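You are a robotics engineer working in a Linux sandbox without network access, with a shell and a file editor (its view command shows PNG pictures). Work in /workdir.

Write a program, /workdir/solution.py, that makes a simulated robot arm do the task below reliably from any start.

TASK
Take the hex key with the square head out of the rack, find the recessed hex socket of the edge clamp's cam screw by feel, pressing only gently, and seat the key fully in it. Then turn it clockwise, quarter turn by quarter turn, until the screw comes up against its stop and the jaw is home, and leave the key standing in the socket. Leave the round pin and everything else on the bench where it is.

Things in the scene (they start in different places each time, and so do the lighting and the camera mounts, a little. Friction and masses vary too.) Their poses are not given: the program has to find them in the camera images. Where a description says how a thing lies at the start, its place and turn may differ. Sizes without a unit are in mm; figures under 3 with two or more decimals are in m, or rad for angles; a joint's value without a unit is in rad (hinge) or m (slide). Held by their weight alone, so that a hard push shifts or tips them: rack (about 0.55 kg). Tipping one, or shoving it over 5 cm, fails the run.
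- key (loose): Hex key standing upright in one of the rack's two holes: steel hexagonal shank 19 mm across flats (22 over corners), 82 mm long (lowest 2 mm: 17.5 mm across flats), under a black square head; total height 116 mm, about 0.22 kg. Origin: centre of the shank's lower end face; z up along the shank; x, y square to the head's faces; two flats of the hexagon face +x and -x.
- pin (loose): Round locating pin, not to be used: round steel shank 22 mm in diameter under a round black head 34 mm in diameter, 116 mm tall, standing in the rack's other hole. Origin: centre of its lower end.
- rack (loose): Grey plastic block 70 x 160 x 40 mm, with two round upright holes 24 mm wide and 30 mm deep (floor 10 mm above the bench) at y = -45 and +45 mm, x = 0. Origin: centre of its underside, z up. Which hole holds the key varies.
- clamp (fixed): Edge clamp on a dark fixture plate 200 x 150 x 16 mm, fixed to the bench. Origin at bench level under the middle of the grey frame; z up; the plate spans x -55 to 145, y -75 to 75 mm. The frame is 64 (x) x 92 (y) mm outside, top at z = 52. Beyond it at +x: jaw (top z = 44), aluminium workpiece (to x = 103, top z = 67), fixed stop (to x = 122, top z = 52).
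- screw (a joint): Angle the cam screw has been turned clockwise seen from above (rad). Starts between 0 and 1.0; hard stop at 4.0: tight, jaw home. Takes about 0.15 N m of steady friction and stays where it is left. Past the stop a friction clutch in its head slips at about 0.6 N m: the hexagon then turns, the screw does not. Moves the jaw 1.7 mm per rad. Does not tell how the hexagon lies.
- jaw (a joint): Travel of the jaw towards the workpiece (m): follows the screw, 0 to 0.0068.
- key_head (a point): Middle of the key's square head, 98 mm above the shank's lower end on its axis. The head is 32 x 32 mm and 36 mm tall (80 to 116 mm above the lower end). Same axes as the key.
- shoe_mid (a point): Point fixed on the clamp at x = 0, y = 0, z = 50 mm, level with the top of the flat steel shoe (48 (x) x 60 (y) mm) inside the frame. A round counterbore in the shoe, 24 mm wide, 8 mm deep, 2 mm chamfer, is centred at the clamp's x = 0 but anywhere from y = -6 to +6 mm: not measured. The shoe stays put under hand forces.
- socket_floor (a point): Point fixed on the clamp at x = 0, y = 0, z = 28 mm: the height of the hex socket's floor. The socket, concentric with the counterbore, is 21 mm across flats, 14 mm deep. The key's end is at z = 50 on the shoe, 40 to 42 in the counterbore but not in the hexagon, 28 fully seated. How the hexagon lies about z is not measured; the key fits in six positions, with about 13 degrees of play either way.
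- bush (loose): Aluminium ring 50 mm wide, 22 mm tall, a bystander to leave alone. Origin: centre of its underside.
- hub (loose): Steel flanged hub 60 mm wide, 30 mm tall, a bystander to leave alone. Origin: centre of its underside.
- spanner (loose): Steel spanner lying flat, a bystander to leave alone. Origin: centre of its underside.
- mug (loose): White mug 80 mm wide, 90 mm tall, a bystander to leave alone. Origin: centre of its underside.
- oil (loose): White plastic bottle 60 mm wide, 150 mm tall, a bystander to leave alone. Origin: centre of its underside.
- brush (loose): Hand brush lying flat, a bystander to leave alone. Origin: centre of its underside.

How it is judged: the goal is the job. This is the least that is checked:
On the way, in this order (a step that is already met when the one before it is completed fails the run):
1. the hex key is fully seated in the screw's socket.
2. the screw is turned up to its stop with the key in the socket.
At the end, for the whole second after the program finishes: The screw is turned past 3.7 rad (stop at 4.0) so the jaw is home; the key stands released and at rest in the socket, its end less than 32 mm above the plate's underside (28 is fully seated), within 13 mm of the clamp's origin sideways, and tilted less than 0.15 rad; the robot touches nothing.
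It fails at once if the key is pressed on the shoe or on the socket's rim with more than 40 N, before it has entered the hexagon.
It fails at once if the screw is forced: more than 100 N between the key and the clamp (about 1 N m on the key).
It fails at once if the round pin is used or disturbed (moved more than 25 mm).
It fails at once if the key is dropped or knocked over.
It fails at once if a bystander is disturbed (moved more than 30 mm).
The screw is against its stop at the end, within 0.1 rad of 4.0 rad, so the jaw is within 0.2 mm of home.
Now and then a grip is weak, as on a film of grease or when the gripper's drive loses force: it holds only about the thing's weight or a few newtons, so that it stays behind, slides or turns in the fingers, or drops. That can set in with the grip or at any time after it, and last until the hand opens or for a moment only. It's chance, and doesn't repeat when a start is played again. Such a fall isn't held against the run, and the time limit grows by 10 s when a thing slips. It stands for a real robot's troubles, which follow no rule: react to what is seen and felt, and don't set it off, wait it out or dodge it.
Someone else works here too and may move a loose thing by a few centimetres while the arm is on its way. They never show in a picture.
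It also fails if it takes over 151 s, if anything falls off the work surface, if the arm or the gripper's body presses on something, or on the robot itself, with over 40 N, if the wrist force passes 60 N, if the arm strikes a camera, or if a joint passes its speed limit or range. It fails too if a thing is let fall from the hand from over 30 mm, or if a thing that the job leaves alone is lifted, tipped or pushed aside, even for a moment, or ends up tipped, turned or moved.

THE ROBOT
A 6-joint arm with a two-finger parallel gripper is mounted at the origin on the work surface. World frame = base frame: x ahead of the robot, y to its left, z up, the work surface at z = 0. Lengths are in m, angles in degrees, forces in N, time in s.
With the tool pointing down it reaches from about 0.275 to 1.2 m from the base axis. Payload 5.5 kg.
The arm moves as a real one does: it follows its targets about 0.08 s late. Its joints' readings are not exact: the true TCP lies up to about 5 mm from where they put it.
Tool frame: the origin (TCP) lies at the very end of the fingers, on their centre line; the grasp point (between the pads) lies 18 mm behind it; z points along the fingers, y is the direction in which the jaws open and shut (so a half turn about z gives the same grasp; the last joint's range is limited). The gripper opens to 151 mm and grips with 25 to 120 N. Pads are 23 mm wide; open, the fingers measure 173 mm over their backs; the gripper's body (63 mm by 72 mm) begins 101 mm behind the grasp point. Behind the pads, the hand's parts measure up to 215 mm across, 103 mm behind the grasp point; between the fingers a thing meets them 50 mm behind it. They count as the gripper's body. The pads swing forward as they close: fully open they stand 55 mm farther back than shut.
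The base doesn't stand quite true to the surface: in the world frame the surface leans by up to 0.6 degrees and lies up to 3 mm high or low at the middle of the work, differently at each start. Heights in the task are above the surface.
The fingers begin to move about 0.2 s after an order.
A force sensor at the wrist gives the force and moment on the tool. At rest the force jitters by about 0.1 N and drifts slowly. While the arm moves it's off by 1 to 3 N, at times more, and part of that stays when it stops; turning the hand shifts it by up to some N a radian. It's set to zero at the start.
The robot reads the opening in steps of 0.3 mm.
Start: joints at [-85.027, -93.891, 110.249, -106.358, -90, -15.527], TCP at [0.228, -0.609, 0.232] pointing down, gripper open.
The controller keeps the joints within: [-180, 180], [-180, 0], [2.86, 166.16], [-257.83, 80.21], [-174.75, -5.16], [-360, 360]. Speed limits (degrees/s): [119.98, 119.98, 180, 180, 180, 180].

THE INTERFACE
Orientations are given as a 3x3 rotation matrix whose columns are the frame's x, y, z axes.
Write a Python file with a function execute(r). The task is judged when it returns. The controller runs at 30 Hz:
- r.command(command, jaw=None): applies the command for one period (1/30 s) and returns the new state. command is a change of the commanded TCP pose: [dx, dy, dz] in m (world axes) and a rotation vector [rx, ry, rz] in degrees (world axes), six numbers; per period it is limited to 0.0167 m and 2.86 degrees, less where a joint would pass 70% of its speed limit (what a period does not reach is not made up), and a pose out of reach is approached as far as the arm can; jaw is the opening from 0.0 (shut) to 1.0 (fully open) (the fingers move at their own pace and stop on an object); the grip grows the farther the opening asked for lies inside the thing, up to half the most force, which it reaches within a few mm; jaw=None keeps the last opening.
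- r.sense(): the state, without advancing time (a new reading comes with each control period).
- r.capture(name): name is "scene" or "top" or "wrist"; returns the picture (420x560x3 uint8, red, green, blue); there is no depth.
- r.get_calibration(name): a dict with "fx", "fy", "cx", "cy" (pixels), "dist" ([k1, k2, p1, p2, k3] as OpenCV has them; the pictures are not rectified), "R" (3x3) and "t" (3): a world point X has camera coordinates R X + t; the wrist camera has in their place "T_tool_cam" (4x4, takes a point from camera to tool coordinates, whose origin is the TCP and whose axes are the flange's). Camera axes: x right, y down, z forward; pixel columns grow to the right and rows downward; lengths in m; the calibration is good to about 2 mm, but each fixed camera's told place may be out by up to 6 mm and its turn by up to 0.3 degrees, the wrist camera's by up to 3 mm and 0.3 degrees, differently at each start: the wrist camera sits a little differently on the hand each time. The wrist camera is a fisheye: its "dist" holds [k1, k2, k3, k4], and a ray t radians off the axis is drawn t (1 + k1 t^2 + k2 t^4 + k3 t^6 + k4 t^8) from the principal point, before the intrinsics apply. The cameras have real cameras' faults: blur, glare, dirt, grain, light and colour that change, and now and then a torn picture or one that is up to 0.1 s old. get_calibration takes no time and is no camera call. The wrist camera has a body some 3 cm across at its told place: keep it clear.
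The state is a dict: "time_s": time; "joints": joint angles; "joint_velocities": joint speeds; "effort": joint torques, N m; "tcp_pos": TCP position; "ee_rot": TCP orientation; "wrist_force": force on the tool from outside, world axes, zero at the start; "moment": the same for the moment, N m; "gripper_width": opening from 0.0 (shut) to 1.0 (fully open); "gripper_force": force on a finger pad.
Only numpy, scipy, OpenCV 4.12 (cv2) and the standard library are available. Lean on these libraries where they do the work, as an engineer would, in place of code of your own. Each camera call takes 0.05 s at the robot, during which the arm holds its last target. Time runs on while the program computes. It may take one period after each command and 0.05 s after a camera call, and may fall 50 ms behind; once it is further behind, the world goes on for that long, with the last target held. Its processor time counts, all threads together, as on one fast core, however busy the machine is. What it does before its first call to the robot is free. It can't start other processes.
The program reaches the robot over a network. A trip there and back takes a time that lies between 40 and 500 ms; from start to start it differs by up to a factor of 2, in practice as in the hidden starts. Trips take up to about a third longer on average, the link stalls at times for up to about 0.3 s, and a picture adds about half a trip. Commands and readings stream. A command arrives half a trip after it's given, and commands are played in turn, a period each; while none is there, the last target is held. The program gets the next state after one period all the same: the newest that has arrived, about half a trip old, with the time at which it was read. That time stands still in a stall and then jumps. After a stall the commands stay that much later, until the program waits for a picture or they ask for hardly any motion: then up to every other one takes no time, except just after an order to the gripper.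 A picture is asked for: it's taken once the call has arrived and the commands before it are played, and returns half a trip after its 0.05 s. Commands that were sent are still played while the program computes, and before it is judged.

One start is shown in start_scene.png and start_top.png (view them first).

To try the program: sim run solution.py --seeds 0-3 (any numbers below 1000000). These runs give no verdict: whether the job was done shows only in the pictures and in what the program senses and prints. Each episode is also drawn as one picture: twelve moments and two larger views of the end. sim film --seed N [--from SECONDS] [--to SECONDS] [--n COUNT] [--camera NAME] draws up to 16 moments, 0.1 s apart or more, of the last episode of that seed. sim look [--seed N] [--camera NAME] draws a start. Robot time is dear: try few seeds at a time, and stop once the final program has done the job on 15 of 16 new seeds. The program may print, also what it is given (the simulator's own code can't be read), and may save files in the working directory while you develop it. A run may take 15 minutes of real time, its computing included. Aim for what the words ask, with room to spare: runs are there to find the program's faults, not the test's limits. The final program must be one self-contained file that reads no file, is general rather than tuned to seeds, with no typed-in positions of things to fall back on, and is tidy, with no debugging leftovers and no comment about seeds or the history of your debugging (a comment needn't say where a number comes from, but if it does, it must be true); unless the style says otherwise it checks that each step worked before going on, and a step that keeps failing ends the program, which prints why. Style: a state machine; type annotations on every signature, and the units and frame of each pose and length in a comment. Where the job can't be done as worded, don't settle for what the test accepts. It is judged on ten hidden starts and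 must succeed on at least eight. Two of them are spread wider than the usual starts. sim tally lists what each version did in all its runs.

View /workdir/start_scene.png

View /workdir/start_top.png

```bash
cd /workdir; ls -la; sim --help; sim run --help; sim film --help; sim look --help; nproc; python3 -V
```

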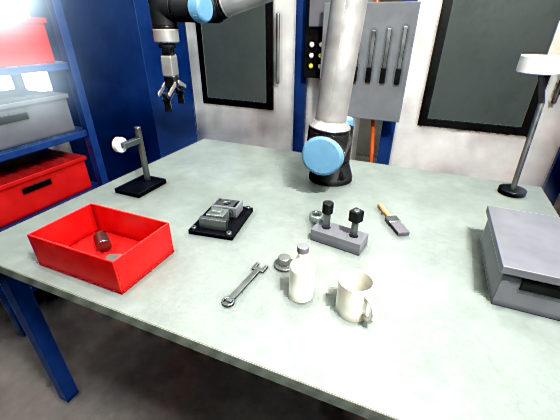

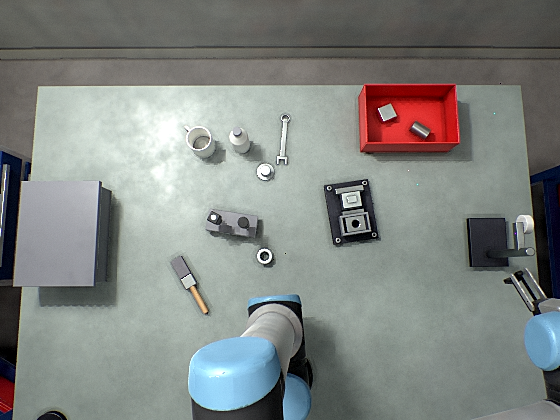

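```text
total 628
drwxr-xr-x  3 agent agent   4096 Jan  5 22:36 .
drwxr-xr-x 23 root  root    4096 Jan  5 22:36 ..
drwxr-xr-x  2 agent agent   4096 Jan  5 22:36 pics
-rw-r--r--  1 agent agent 271048 Jan  1  1970 start_scene.png
-rw-r--r--  1 agent agent 354812 Jan  1  1970 start_top.png
usage: sim [-h] {run,look,film,tally} ...

positional arguments:
  {run,look,film,tally}

options:
  -h, --help            show this help message and exit
usage: sim run [-h] [--seeds SEEDS] [--film] program

positional arguments:
  program

options:
  -h, --help     show this help message and exit
  --seeds SEEDS
  --film
usage: sim film [-h] [--seed SEED] [--from START] [--to STOP] [--n N]
                [--camera CAMERA]

options:
  -h, --help       show this help message and exit
  --seed SEED
  --from START
  --to STOP
  --n N
  --camera CAMERA
usage: sim look [-h] [--seed SEED] [--camera CAMERA]

options:
  -h, --help       show this help message and exit
  --seed SEED
  --camera CAMERA
4
Python 3.13.15
```

```bash
cd /workdir; for s in 0 1 2 3 4 5 6 7 8 9 10 11; do sim look --seed $s --camera top; done; sim look --seed 0 --camera wrist; ls -R . ; python3 -c "import cv2,scipy,numpy;print(cv2.__version__,scipy.__version__,numpy.__version__); import matplotlib"
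```

```text
picture: /workdir/pics/look_1.png
picture: /workdir/pics/look_2.png
picture: /workdir/pics/look_3.png
picture: /workdir/pics/look_4.png
picture: /workdir/pics/look_5.png
picture: /workdir/pics/look_6.png
picture: /workdir/pics/look_7.png
picture: /workdir/pics/look_8.png
picture: /workdir/pics/look_9.png
picture: /workdir/pics/look_10.png
picture: /workdir/pics/look_11.png
picture: /workdir/pics/look_12.png
picture: /workdir/pics/look_13.png
.:
pics
start_scene.png
start_top.png

./pics:
look_1.png
look_10.png
look_11.png
look_12.png
look_13.png
look_2.png
look_3.png
look_4.png
look_5.png
look_6.png
look_7.png
look_8.png
look_9.png
4.12.0 1.16.1 2.3.5
Traceback (most recent call last):
  File "<string>", line 1, in <module>
    import cv2,scipy,numpy;print(cv2.__version__,scipy.__version__,numpy.__version__); import matplotlib
                                                                                       ^^^^^^^^^^^^^^^^^
ModuleNotFoundError: No module named 'matplotlib'
```

```bash
cd /workdir; python3 -c "
import cv2,numpy as np
I=[cv2.imread(f'pics/look_{i}.png') for i in range(1,13)]
print(I[0].shape)
cv2.imwrite('m.png',np.vstack([np.hstack(I[i*3:i*3+3]) for i in range(4)]))"
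```

View /workdir/m.png

View /workdir/pics/look_13.png

```text
(420, 560, 3)
```

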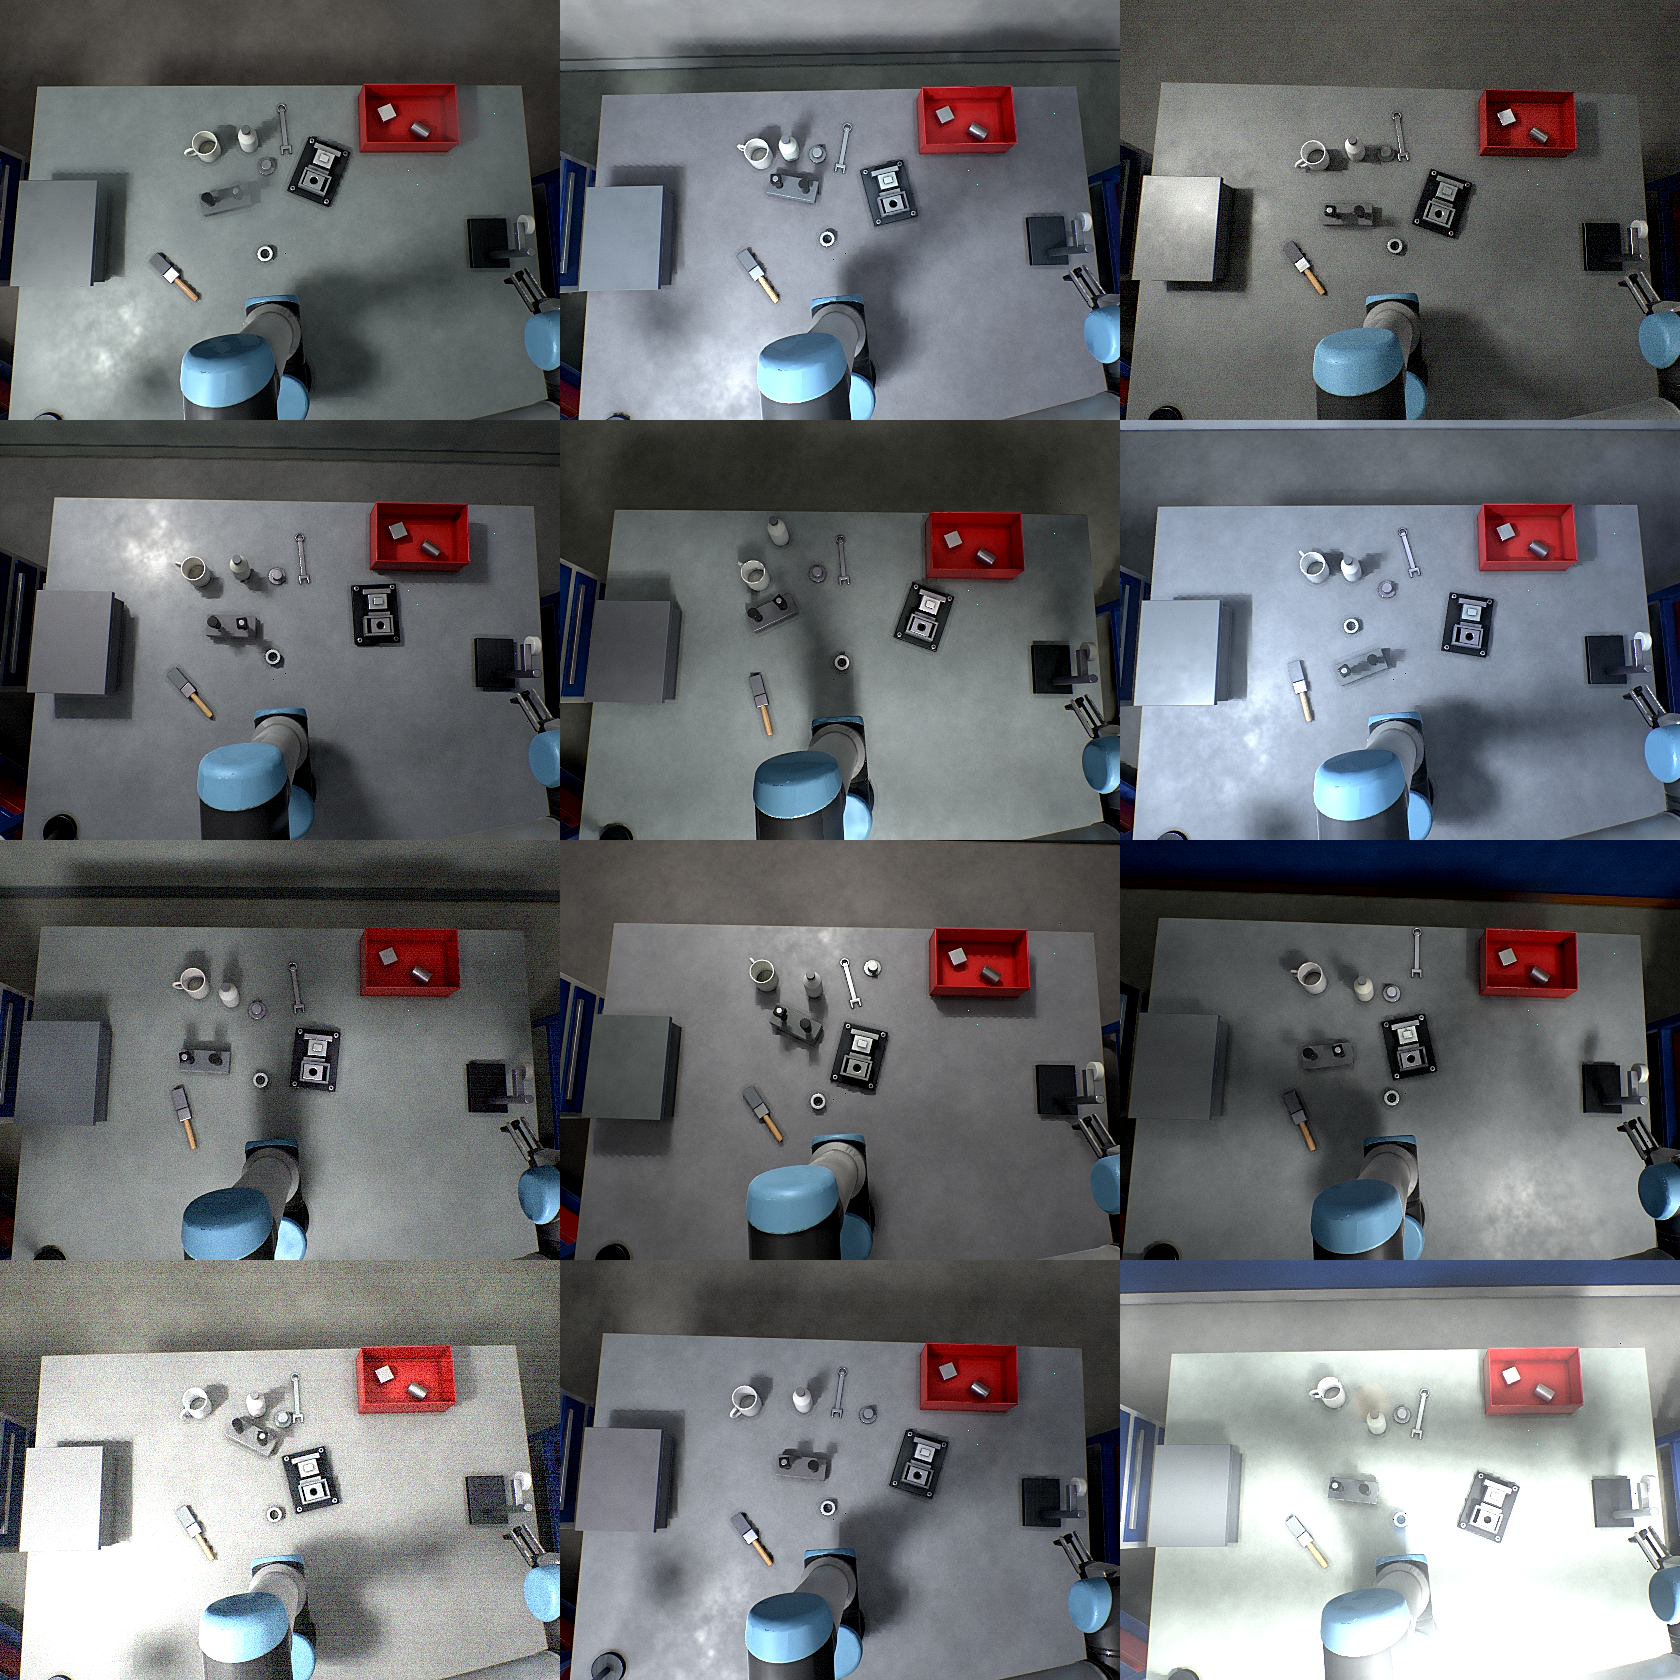

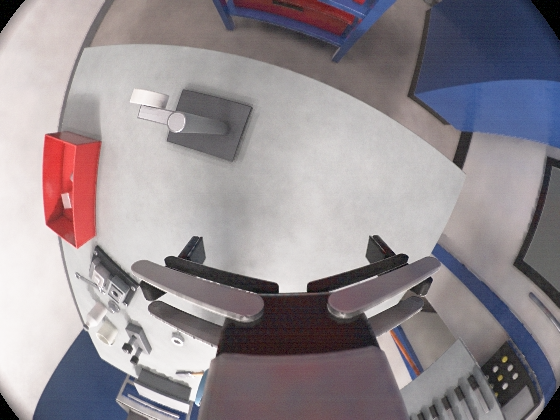

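```bash
cd /workdir; mkdir -p d; cat > p0.py <<'E'
import numpy as np, pickle, time
def execute(r):
    np.set_printoptions(precision=4,suppress=True)
    print(r.sense())
    C={n:r.get_calibration(n) for n in ("scene","top","wrist")}
    print(C)
    I={}
    for n in C:
        I[n]=r.capture(n); print(r.sense()['time_s'])
    pickle.dump((C,I,r.sense()),open('d/p0.pkl','wb'))
    for i in range(60):
        s=r.command([0,0,0.002 if i<20 else 0,0,0,0],jaw=0.0)
        print(i,round(s['time_s'],3),s['tcp_pos'],round(s['gripper_width'],3),s['gripper_force'],s['wrist_force'])
E
time sim run p0.py --seeds 0; ls . d pics
```

```text
seed 0: ran (4.99 s)
  peaks (forces smoothed over 0.04 s; joint_speed as a share of its limit): {'wrist_N': 1.0, 'joint_speed': 0.04}
  printed:
    {'time_s': 0.0, 'joints': array([ -85.027 ,  -93.8906,  110.2487, -106.3581,  -90.0001,  -15.5273]), 'joint_velocities': array([ 0.0323, -0.0385, -0.0699, -0.0745, -0.0771,  0.0024]), 'effort': array([ -0.1907, -40.0526, -47.3458,  -4.5643,   0.0108,   0.0016]), 'tcp_pos': array([ 0.2276, -0.6089,  0.232 ]), 'ee_rot': array([[ 0.3502, -0.9367, -0.    ],
           [-0.9367, -0.3502, -0.    ],
           [ 0.    ,  0.    , -1.    ]]), 'wrist_force': array([0., 0., 0.]), 'moment': array([-0.    , -0.0005,  0.0003]), 'gripper_force': 0.0, 'gripper_width': 0.9995888594164458}
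    {'scene': {'fx': 334.5125, 'fy': 334.5125, 'cx': 281.8625, 'cy': 215.45000000000002, 'dist': array([0., 0., 0., 0., 0.]), 'R': array([[-0.3604,  0.9327,  0.0133],
           [ 0.4466,  0.185 , -0.8754],
           [-0.819 , -0.3096, -0.4832]]), 't': array([ 0.1743, -0.1523,  1.4914])}, 'top': {'fx': 404.2675, 'fy': 404.39000000000004, 'cx': 282.69666666666666, 'cy': 211.36083333333335, 'dist': array([ 0.0059, -0.0444, -0.0001, -0.0001,  0.03  ]), 'R': array([[-0.0073, -1.    , -0.004 ],
           [-0.9894,  0.0078, -0.1452],
           [ 0.1452,  0.0029, -0.9894]]), 't': array([-0.0039,  0.5271,  1.2722])}, 'wrist': {'fx': 217.4375, 'fy': 217.44449999999998, 'cx': 276.6545, 'cy': 212.202, 'dist': array([-0.0245, -0.0006,  0.0028, -0.0015]), 'T_tool_cam': array([[-0.0006, -0.9394, -0.343 ,  0.0927],
           [ 1.    , -0.0003, -0.0009, -0.0086],
           [ 0.0007, -0.343 ,  0.9394, -0.2232],
           [ 0.    ,  0.    ,  0.    ,  1.    ]])}}
    0.3667
    0.8667
    1.3667
    0 1.417 [ 0.2276 -0.6089  0.232 ] 1.0 0.0 [0.0079 0.0874 0.0267]
    1 1.433 [ 0.2276 -0.6089  0.232 ] 1.0 0.0 [-0.0005 -0.1475  0.0347]
    2 1.458 [ 0.2276 -0.6089  0.232 ] 1.0 0.0 [-0.0428 -0.0331 -0.2294]
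    3 1.508 [ 0.2276 -0.6089  0.232 ] 1.0 0.0 [ 0.1336  0.0763 -0.0705]
    4 1.525 [ 0.2276 -0.6089  0.232 ] 1.0 0.0 [-0.1211 -0.0426  0.0299]
    5 1.558 [ 0.2276 -0.6089  0.232 ] 1.0 0.0 [-0.0615 -0.0689 -0.128 ]
    6 1.6 [ 0.2276 -0.6089  0.232 ] 1.0 0.0 [-0.0378  0.1704 -0.2128]
    7 1.642 [ 0.2276 -0.6089  0.232 ] 1.0 0.0 [ 0.1093 -0.1189  0.0323]
    8 1.675 [ 0.2276 -0.6089  0.232 ] 1.0 0.0 [-0.0628 -0.0123  0.0471]
    9 1.708 [ 0.2276 -0.6088  0.2321] 1.0 0.0 [ 0.1521 -0.042  -0.8579]
    10 1.717 [ 0.2276 -0.6088  0.2322] 1.0 0.0 [ 0.2129  0.251  -1.261 ]
    11 1.75 [ 0.2276 -0.6086  0.2329] 1.0 0.0 [ 0.2947  0.3607 -1.6101]
    12 1.8 [ 0.2276 -0.6087  0.235 ] 1.0 0.0 [-0.0446  0.0805 -0.4646]
    13 1.825 [ 0.2276 -0.6087  0.2361] 1.0 0.0 [ 0.1434  0.0286 -0.4354]
    14 1.875 [ 0.2276 -0.6088  0.2388] 1.0 0.0 [-0.0106  0.1433 -0.352 ]
    15 1.892 [ 0.2276 -0.6088  0.2398] 0.991 0.0 [ 0.4429  0.0641 -0.0461]
    16 1.917 [ 0.2276 -0.6088  0.2413] 0.976 0.0 [ 0.3596  0.0107 -0.1238]
    17 1.975 [ 0.2276 -0.6088  0.2448] 0.934 0.0 [ 0.0435 -0.1104 -0.1929]
    18 2.017 [ 0.2276 -0.6089  0.2473] 0.898 0.0 [-0.1357  0.1434  0.1815]
    19 2.033 [ 0.2276 -0.6089  0.2483] 0.883 0.0 [0.3152 0.3733 0.0767]
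    20 2.058 [ 0.2276 -0.6089  0.2496] 0.859 0.0 [ 0.0197  0.1754 -0.3333]
    21 2.117 [ 0.2276 -0.6088  0.2529] 0.797 0.0 [-0.3763  0.0655 -0.2097]
    22 2.142 [ 0.2276 -0.6088  0.2544] 0.768 0.0 [-0.2443  0.4939 -0.3655]
    23 2.167 [ 0.2276 -0.6088  0.2558] 0.739 0.0 [-0.2657  0.1988 -0.5438]
    24 2.2 [ 0.2276 -0.6088  0.2578] 0.696 0.0 [-0.5226  0.0525 -0.1968]
    25 2.242 [ 0.2276 -0.6089  0.2603] 0.641 0.0 [-0.1689 -0.0751 -0.0599]
    26 2.275 [ 0.2276 -0.6089  0.2623] 0.594 0.0 [-0.1011  0.3878 -0.1193]
    27 2.317 [ 0.2276 -0.6089  0.2648] 0.543 0.0 [-0.1931  0.482  -0.0425]
    28 2.35 [ 0.2276 -0.6089  0.2668] 0.507 0.0 [ 0.0136  0.0614 -0.4836]
    29 2.367 [ 0.2276 -0.6089  0.2678] 0.489 0.0 [-0.3885  0.0425 -0.3906]
    30 2.4 [ 0.2276 -0.6089  0.2696] 0.455 0.0 [-0.1495  0.2274 -0.3134]
    31 2.442 [ 0.2277 -0.609   0.2713] 0.41 0.0 [-0.1445  0.2844  0.6402]
    32 2.475 [ 0.2277 -0.6091  0.2719] 0.374 0.0 [-0.163   0.0115  0.2112]
    33 2.508 [ 0.2277 -0.609   0.2721] 0.34 0.0 [-0.2296 -0.0044 -0.2051]
    34 2.542 [ 0.2277 -0.609   0.2722] 0.304 0.0 [-0.2379 -0.04   -0.3974]
    35 2.558 [ 0.2276 -0.609   0.2721] 0.287 0.0 [-0.0135  0.0774 -0.2125]
    36 2.617 [ 0.2276 -0.6089  0.2721] 0.225 0.0 [ 0.0428  0.0731 -0.4321]
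    37 2.65 [ 0.2276 -0.6089  0.272 ] 0.189 0.0 [ 0.1728  0.1058 -0.3973]
    38 2.683 [ 0.2276 -0.6089  0.272 ] 0.153 0.0 [-0.0063 -0.006  -0.34  ]
    39 2.708 [ 0.2276 -0.6089  0.272 ] 0.127 0.0 [-0.0257  0.0263 -0.2516]
    40 2.75 [ 0.2276 -0.6089  0.272 ] 0.082 0.0 [-0.1652  0.0754 -0.2776]
    41 2.783 [ 0.2276 -0.6089  0.272 ] 0.048 0.0 [ 0.2105  0.0425 -0.5422]
    42 2.817 [ 0.2276 -0.6089  0.272 ] 0.012 0.0 [ 0.1755 -0.0651 -0.3588]
    43 2.842 [ 0.2276 -0.6089  0.272 ] 0.002 0.0 [ 0.1569  0.0445 -0.3323]
    44 2.875 [ 0.2276 -0.6089  0.272 ] 0.0 0.0 [ 0.0344  0.0419 -0.4129]
    45 2.908 [ 0.2276 -0.6089  0.272 ] 0.0 0.0 [ 0.0348 -0.088  -0.2038]
    46 2.942 [ 0.2276 -0.6089  0.272 ] 0.0 0.0 [ 0.1748  0.1269 -0.2518]
    47 2.958 [ 0.2276 -0.6089  0.272 ] 0.0 0.0 [ 0.0783  0.1976 -0.3245]
    48 2.992 [ 0.2276 -0.6089  0.272 ] 0.0 0.0 [-0.0395  0.0929 -0.3736]
    49 3.042 [ 0.2276 -0.6089  0.272 ] 0.0 0.0 [-0.063   0.093  -0.2968]
    50 3.083 [ 0.2276 -0.6089  0.272 ] 0.0 0.0 [ 0.0324 -0.057  -0.3872]
    51 3.108 [ 0.2276 -0.6089  0.272 ] -0.0 0.0 [ 0.0991  0.2653 -0.1791]
    52 3.142 [ 0.2276 -0.6089  0.272 ] 0.0 0.0 [ 0.1107  0.0868 -0.2455]
    53 3.175 [ 0.2276 -0.6089  0.272 ] 0.0 0.0 [-0.0343  0.0505 -0.3694]
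    54 3.217 [ 0.2276 -0.6089  0.272 ] 0.0 0.0 [ 0.1281  0.0628 -0.1598]
    55 3.25 [ 0.2276 -0.6089  0.272 ] 0.0 0.0 [ 0.077   0.0149 -0.2245]
    56 3.283 [ 0.2276 -0.6089  0.272 ] 0.0 0.0 [-0.1207  0.0567 -0.2708]
    57 3.292 [ 0.2276 -0.6089  0.272 ] -0.0 0.0 [-0.0929  0.1169 -0.3107]
    58 3.325 [ 0.2276 -0.6089  0.272 ] 0.0 0.0 [ 0.0513  0.0728 -0.247 ]
    59 3.375 [ 0.2276 -0.6089  0.272 ] -0.0 0.0 [-0.0306  0.0204 -0.2403]
seed 0 drawn, picture: /workdir/pics/film_1_0.png
1 run
.:
d
m.png
p0.py
pics
start_scene.png
start_top.png

d:
p0.pkl

pics:
film_1_0.png
look_1.png
look_10.png
look_11.png
look_12.png
look_13.png
look_2.png
look_3.png
look_4.png
look_5.png
look_6.png
look_7.png
look_8.png
look_9.png

real	0m9.725s
user	0m0.040s
sys	0m0.004s
```

```bash
cd /workdir; cat > lib.py <<'E'
import numpy as np, cv2, pickle
from scipy.spatial.transform import Rotation as Rot
def down(yaw):
    c,s=np.cos(np.radians(yaw)),np.sin(np.radians(yaw))
    return np.array([[c,s,0],[s,-c,0],[0,0,-1.]])
class View:
    def __init__(s,img,cal,st=None):
        s.img=img; s.cal=cal; s.st=st
        s.K=np.array([[cal['fx'],0,cal['cx']],[0,cal['fy'],cal['cy']],[0,0,1.]]); s.d=np.array(cal['dist'],float)
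        s.fish='T_tool_cam' in cal
        if s.fish:
            T=np.eye(4);T[:3,:3]=st['ee_rot'];T[:3,3]=st['tcp_pos'];T=np.linalg.inv(T@cal['T_tool_cam']);s.R=T[:3,:3];s.t=T[:3,3]
        else: s.R=np.array(cal['R']);s.t=np.array(cal['t'])
    def proj(s,P):
        Q=(P.reshape(-1,3)@s.R.T+s.t)[:,None]
        f=cv2.fisheye.projectPoints if s.fish else cv2.projectPoints
        return f(Q,np.zeros(3),np.zeros(3),s.K,s.d)[0].reshape(P.shape[:-1]+(2,))
    def ortho(s,c,half,res,z):
        a=np.arange(-half,half,res);X,Y=np.meshgrid(c[0]+a,c[1]-a)
        uv=s.proj(np.dstack([X,Y,np.full_like(X,z)])).astype(np.float32)
        return cv2.remap(s.img,uv,None,cv2.INTER_CUBIC)
    def back(s,uv,z):
        f=cv2.fisheye.undistortPoints if s.fish else cv2.undistortPoints
        n=f(np.array(uv,float).reshape(1,1,2),s.K,s.d).ravel();d=s.R.T@np.r_[n,1];o=-s.R.T@s.t
        return o+d*(z-o[2])/d[2]
class Arm:
    def __init__(s,r):
        s.r=r;s.s=r.sense();s.p=np.array(s.s['tcp_pos']);R=s.s['ee_rot'];s.yaw=np.degrees(np.arctan2(R[1,0],R[0,0]));s.log=[];s.tag=''
    def step(s,d=(0,0,0),dy=0,jaw=None):
        s.s=s.r.command([*d,0,0,dy],jaw=jaw);s.p=s.p+d;s.yaw+=dy;s.log.append((s.tag,s.p.copy(),s.yaw,s.s))
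    def wait(s,t,jaw=None):
        for i in range(int(t*30)): s.step(jaw=jaw if i==0 else None)
    def move(s,p,yaw=None,v=.25,w=55):
        d=np.array(p)-s.p;dy=0 if yaw is None else yaw-s.yaw
        n=int(30*max(np.linalg.norm(d)/v,abs(dy)/w*1.02,np.sqrt(np.linalg.norm(d)*5/1.0),.3))+1
        u=(1-np.cos(np.linspace(0,np.pi,n+1)))/2
        for k in np.diff(u): s.step(d*k,dy*k)
    def look(s,name='wrist'):
        s.wait(.35);I=s.r.capture(name);s.s=s.r.sense();return (I,s.r.get_calibration(name),s.s)
E
python3 -c "
from lib import *
C,I,s=pickle.load(open('d/p0.pkl','rb'))
v=View(I['top'],C['top'])
print(v.back((315,181),.05),v.back((207,197),.126),v.back((236,189),.126))
print(-v.R.T@v.t)
for p in [(225,240),(210,175),(380,205),(300,230),(468,240),(360,150)]: print(p,v.back(p,.04))
w=View(I['scene'],C['scene']);print(-w.R.T@w.t)
cv2.imwrite('m.png',np.hstack([v.ortho((.6,0),.35,.001,.05),cv2.resize(I['scene'][130:340,170:410],None,fx=10/3,fy=10/3)])[...,::-1])
"
```

View /workdir/m.png

```text
[ 0.62411172 -0.1135987   0.05      ] [0.56010448 0.22165274 0.126     ] [0.58417748 0.13367943 0.126     ]
[ 0.33673938 -0.01176561  1.33520102]
(225, 240) [0.43546966 0.17773353 0.04      ]
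(210, 175) [0.64928507 0.22984801 0.04      ]
(380, 205) [ 0.54511613 -0.32352952  0.04      ]
(300, 230) [ 0.46578594 -0.06313266  0.04      ]
(468, 240) [ 0.42943605 -0.60036688  0.04      ]
(360, 150) [ 0.72986976 -0.26519079  0.04      ]
[1.3522422  0.32734685 0.5850173 ]
```

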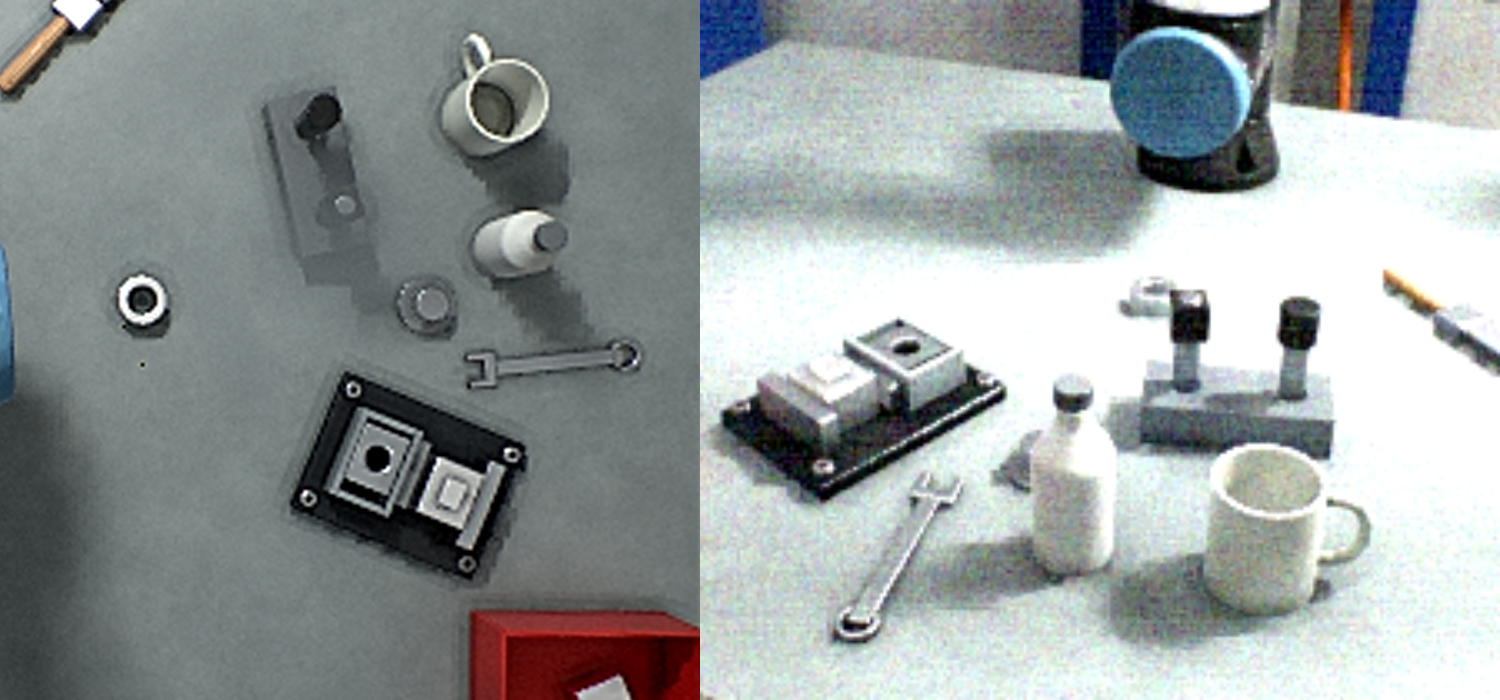

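```bash
cd /workdir; cat > p1.py <<'E'
exec(open('/workdir/lib.py').read())
def execute(r):
    a=Arm(r);V=[]
    c=np.array([.624,-.1136]);k=np.array([.584,.1337])
    a.wait(.1,jaw=.42)
    a.move([*c,.25],0); 
    a.move([*c,.10],0);V.append(a.look())
    a.move([*c,.10],90);V.append(a.look())
    a.move([*c,.10],180);V.append(a.look())
    a.move([*c,.22])
    a.move([*k,.22]);V.append(a.look())
    a.move([*k,.17]);V.append(a.look())
    a.move([*k,.17],90);V.append(a.look())
    a.move([*k,.17],0);V.append(a.look())
    a.move([*k,.13],0);V.append(a.look());V.append(a.look('scene'))
    pickle.dump(V,open('d/p1.pkl','wb'))
    print(a.p,a.s)
E
sim run p1.py --seeds 0; python3 -c "
from lib import *
V=pickle.load(open('d/p1.pkl','rb'))
I=[v[0] for v in V]
cv2.imwrite('m.png',np.vstack([np.hstack(I[i*3:i*3+3]) for i in range(3)])[...,::-1])"
```

View /workdir/m.png

```text
seed 0: ran (22.19 s)
  peaks (forces smoothed over 0.04 s; joint_speed as a share of its limit): {'wrist_N': 1.71, 'joint_speed': 0.46}
  printed:
    [0.584  0.1337 0.13  ] {'time_s': 20.7417, 'joints': array([  -3.98872686,  -95.0670291 ,  122.36172464, -117.29497752,
            -90.00028652,   -3.98861914]), 'joint_velocities': array([-0.05653348, -0.07699398, -0.04971322, -0.05140908, -0.14562407,
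           -0.06943088]), 'effort': array([-2.23389304e-01, -3.53149421e+01, -4.41574345e+01, -4.54187031e+00,
           -1.19135692e-02, -3.49846971e-03]), 'tcp_pos': array([0.58400051, 0.13369866, 0.1300011 ]), 'ee_rot': array([[ 1.00000000e+00, -1.88006755e-06,  4.56167297e-06],
           [-1.88004324e-06, -1.00000000e+00, -5.33100389e-06],
           [ 4.56168299e-06,  5.33099532e-06, -1.00000000e+00]]), 'wrist_force': array([-1.21088494, -0.35590906,  0.00168689]), 'moment': array([-0.03456261,  0.03815986,  0.01367287]), 'gripper_force': 0.0, 'gripper_width': 0.42078912466843504}
seed 0 drawn, picture: /workdir/pics/film_2_0.png
1 run
```

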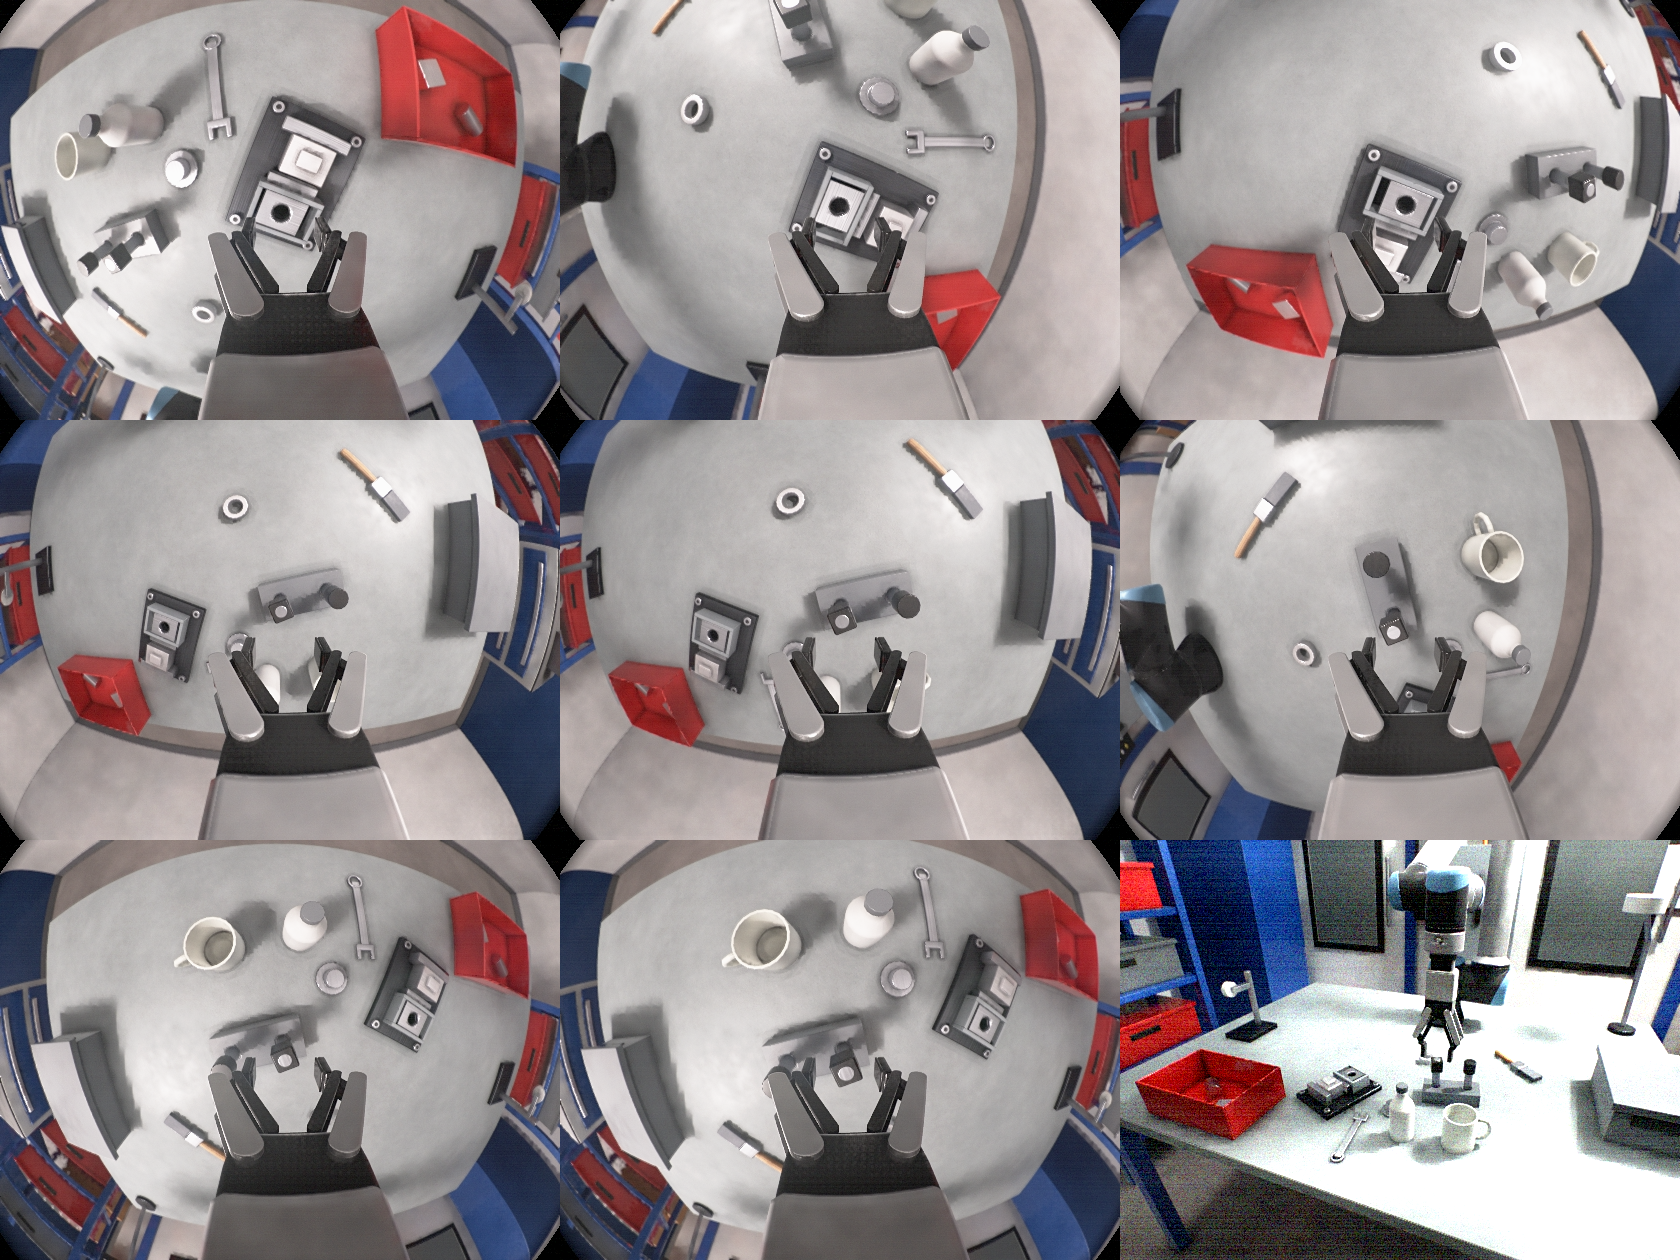

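```bash
cd /workdir; python3 -c "
from lib import *
V=[View(*v) for v in pickle.load(open('d/p1.pkl','rb'))]
I=[v.ortho((.624,-.1136),.06,.00025,.05) for v in V[:3]]+[v.ortho((.584,.1337),.06,.00025,.126) for v in V[3:]]
cv2.imwrite('m.png',np.vstack([np.hstack(I[i*3:i*3+3]) for i in range(3)])[...,::-1])"
```

View /workdir/m.png

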